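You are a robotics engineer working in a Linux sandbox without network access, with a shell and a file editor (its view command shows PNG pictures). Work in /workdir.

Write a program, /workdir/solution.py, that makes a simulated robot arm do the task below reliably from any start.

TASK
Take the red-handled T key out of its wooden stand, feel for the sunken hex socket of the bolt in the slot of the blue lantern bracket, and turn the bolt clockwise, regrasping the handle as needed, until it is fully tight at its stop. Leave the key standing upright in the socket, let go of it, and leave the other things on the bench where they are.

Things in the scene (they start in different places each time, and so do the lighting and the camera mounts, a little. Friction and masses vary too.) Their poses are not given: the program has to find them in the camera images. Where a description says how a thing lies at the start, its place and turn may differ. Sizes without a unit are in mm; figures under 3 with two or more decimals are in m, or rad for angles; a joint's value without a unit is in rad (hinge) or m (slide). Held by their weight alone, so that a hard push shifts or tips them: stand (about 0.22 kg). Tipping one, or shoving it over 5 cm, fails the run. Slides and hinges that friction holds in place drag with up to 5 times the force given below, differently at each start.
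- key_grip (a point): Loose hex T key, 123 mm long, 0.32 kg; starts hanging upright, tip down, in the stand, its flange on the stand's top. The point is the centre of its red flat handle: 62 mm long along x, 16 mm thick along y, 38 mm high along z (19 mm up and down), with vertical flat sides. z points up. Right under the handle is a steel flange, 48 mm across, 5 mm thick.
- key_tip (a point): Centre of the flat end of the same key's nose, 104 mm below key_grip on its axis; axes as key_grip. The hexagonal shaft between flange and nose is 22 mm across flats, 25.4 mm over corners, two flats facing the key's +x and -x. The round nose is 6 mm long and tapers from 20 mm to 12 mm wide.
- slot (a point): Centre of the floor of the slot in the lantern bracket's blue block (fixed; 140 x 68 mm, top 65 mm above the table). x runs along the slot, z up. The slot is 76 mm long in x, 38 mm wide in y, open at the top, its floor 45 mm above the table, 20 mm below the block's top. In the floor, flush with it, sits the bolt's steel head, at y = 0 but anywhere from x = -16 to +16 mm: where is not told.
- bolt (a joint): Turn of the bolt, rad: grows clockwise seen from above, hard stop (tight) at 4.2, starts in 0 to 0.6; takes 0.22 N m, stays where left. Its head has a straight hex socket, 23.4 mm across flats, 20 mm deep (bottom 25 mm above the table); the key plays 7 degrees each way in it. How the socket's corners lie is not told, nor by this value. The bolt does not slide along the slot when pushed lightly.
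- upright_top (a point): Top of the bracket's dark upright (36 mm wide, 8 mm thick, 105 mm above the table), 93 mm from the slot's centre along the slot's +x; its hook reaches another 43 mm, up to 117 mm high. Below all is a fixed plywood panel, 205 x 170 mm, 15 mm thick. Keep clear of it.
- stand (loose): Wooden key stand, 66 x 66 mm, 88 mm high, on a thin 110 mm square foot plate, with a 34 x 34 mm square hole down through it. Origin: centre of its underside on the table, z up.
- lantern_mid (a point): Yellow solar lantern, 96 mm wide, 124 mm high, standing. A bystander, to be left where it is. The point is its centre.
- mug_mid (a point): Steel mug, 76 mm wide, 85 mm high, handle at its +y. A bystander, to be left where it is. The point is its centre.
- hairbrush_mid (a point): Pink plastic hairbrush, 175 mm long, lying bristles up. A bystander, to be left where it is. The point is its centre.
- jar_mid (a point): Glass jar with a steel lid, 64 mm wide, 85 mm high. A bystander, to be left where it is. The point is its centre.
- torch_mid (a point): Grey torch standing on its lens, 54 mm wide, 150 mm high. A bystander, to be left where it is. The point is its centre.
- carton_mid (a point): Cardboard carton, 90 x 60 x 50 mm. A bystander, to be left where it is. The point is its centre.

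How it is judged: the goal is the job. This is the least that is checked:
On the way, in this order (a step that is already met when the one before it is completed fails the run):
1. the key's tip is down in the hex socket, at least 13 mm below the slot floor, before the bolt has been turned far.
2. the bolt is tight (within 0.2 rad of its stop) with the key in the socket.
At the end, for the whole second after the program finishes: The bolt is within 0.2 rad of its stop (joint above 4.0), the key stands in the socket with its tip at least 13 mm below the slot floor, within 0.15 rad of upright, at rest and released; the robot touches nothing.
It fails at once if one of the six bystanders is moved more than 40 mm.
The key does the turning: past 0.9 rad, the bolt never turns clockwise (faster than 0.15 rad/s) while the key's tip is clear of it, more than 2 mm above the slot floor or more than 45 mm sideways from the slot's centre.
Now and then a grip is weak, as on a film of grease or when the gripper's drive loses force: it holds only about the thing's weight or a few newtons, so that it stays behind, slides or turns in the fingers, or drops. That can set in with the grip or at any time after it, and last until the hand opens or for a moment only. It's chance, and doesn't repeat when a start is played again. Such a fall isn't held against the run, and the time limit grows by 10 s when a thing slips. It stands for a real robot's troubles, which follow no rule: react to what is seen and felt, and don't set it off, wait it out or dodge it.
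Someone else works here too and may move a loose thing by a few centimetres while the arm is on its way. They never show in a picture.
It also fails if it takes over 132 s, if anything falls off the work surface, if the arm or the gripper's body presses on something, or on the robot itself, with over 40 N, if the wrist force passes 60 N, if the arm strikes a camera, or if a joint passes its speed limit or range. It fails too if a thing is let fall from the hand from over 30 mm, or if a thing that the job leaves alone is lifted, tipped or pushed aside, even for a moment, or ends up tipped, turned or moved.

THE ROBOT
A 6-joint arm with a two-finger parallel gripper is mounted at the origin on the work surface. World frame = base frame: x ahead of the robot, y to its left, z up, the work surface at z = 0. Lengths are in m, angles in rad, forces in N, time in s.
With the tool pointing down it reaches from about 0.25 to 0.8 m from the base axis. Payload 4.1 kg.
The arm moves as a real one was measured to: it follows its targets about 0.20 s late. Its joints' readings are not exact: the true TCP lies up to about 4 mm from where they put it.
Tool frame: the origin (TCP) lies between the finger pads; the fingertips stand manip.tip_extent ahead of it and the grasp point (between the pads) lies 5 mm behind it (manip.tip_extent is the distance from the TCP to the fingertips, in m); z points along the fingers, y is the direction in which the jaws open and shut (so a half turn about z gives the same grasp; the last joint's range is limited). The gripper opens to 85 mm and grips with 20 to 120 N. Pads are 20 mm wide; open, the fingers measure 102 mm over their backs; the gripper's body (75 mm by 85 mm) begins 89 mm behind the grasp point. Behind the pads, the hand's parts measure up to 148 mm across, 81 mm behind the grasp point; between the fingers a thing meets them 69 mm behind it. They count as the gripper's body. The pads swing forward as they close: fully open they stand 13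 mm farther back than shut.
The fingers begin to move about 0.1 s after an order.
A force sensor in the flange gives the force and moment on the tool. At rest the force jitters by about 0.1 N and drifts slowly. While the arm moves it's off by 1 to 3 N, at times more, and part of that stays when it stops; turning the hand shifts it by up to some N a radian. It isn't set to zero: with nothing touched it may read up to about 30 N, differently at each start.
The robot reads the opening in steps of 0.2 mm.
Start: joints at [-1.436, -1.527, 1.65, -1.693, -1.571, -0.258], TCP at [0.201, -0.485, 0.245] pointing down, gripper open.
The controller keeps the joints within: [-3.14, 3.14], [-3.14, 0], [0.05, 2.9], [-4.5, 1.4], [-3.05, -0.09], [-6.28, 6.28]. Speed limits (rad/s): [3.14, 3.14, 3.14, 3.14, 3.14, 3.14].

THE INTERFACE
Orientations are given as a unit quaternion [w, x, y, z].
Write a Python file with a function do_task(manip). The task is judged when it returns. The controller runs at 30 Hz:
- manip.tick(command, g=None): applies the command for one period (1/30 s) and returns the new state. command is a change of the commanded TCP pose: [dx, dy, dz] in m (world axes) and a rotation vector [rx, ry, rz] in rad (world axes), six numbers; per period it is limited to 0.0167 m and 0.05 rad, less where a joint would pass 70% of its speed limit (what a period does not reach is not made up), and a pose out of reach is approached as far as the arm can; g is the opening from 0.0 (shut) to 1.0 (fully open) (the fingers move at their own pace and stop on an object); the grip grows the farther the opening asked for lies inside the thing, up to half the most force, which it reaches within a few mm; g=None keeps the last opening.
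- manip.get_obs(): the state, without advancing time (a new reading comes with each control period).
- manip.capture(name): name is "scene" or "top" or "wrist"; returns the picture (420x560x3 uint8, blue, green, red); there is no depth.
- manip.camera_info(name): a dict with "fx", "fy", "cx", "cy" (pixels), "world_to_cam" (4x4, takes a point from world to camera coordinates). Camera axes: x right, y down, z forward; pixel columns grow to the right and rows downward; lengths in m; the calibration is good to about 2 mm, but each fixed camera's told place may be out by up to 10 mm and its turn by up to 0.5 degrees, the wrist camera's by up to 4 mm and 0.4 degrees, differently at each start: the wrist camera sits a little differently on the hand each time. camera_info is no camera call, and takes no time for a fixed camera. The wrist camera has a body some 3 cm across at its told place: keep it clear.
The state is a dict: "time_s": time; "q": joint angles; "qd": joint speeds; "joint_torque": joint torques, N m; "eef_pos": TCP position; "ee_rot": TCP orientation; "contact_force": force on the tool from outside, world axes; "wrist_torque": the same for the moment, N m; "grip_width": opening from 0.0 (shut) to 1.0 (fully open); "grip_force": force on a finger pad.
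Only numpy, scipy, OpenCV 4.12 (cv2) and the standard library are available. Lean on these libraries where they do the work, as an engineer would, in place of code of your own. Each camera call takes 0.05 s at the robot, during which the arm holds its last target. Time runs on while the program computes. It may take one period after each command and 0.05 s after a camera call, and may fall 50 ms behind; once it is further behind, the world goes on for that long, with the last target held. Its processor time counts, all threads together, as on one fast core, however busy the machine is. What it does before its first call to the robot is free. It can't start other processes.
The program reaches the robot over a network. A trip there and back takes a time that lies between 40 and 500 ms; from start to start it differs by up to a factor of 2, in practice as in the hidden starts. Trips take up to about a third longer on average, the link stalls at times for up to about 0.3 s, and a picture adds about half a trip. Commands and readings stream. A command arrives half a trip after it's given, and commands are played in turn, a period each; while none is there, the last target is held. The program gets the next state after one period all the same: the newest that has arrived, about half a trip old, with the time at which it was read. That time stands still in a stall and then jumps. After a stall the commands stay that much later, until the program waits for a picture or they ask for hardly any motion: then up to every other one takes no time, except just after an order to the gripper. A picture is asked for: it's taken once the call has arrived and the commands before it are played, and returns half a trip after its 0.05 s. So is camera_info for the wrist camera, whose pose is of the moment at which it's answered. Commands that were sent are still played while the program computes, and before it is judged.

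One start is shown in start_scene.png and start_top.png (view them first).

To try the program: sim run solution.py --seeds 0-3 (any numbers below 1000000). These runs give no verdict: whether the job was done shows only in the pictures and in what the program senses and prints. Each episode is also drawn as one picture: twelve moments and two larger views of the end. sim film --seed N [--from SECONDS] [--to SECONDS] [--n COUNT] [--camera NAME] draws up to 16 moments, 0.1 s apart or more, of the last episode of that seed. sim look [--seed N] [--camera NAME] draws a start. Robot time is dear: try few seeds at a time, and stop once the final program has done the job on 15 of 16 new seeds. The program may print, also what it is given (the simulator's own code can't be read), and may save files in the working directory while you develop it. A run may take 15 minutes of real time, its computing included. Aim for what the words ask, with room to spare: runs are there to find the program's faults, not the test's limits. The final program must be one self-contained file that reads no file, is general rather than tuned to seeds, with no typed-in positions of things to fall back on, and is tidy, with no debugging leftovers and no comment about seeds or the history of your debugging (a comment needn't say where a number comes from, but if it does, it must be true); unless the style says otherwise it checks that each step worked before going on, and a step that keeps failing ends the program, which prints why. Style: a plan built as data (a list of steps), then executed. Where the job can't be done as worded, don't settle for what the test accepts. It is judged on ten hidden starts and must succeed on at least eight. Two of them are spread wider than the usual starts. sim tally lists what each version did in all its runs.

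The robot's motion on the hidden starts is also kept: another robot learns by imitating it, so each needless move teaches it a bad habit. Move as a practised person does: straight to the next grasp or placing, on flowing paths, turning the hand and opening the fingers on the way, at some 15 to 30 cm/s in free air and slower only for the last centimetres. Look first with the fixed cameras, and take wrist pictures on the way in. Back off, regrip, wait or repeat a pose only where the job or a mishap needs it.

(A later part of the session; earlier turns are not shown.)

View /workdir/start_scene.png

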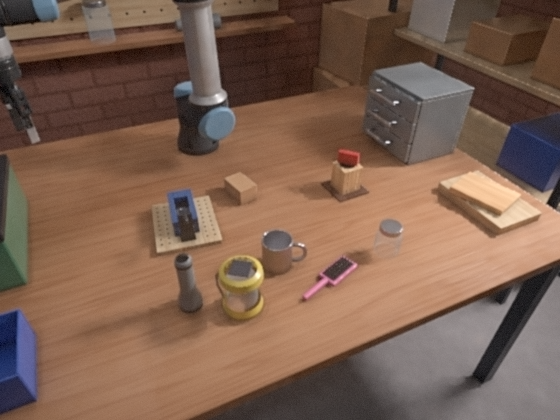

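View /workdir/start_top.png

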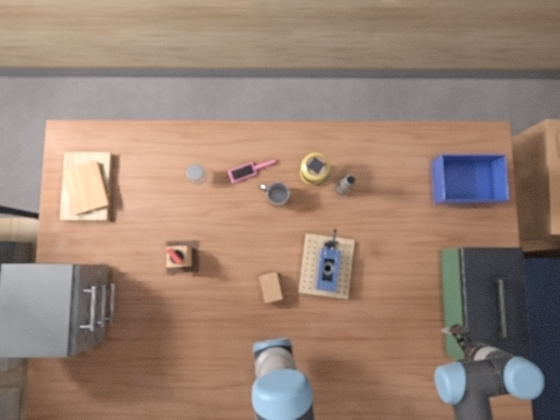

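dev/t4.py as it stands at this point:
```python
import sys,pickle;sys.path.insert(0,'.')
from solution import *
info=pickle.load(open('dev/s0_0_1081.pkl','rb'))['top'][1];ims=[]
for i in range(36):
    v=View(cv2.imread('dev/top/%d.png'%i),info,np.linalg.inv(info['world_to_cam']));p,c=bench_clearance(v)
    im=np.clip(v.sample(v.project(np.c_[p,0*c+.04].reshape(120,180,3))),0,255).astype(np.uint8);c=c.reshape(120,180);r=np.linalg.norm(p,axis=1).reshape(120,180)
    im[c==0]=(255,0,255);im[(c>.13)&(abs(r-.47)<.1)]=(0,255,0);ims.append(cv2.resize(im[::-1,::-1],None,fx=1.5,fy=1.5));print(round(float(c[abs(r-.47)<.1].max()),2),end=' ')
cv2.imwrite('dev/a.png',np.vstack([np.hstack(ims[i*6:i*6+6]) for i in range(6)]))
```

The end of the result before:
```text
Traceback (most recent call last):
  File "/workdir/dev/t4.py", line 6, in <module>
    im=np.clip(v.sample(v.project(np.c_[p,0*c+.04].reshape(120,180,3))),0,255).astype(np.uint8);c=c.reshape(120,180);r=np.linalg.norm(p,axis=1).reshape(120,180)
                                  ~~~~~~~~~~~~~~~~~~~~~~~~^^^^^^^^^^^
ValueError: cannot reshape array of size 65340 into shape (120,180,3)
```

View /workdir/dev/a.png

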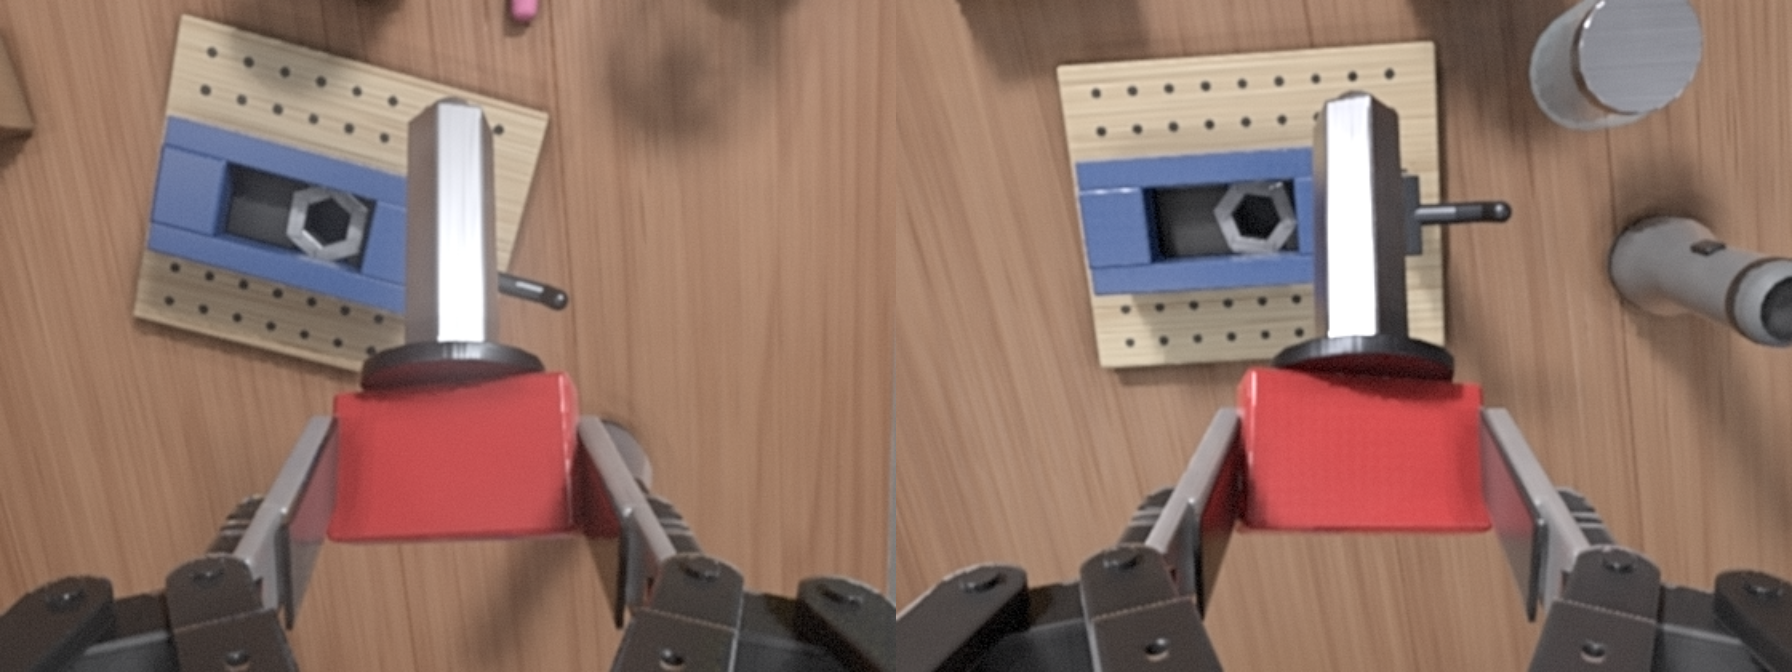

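```bash
cd /workdir; sed -i 's/120,180/-1,180/g' dev/t4.py; python3 dev/t4.py
```

View /workdir/dev/a.png

```text
0.18 0.16 0.16 0.17 0.19 0.16 0.16 0.14 0.16 0.16 0.17 0.17 0.16 0.19 0.16 0.17 0.15 0.14 0.16 0.17 0.17 0.18 0.16 0.16 0.21 0.19 0.18 0.19 0.17 0.15 0.18 0.19 0.16 0.16 0.17 0.16
```

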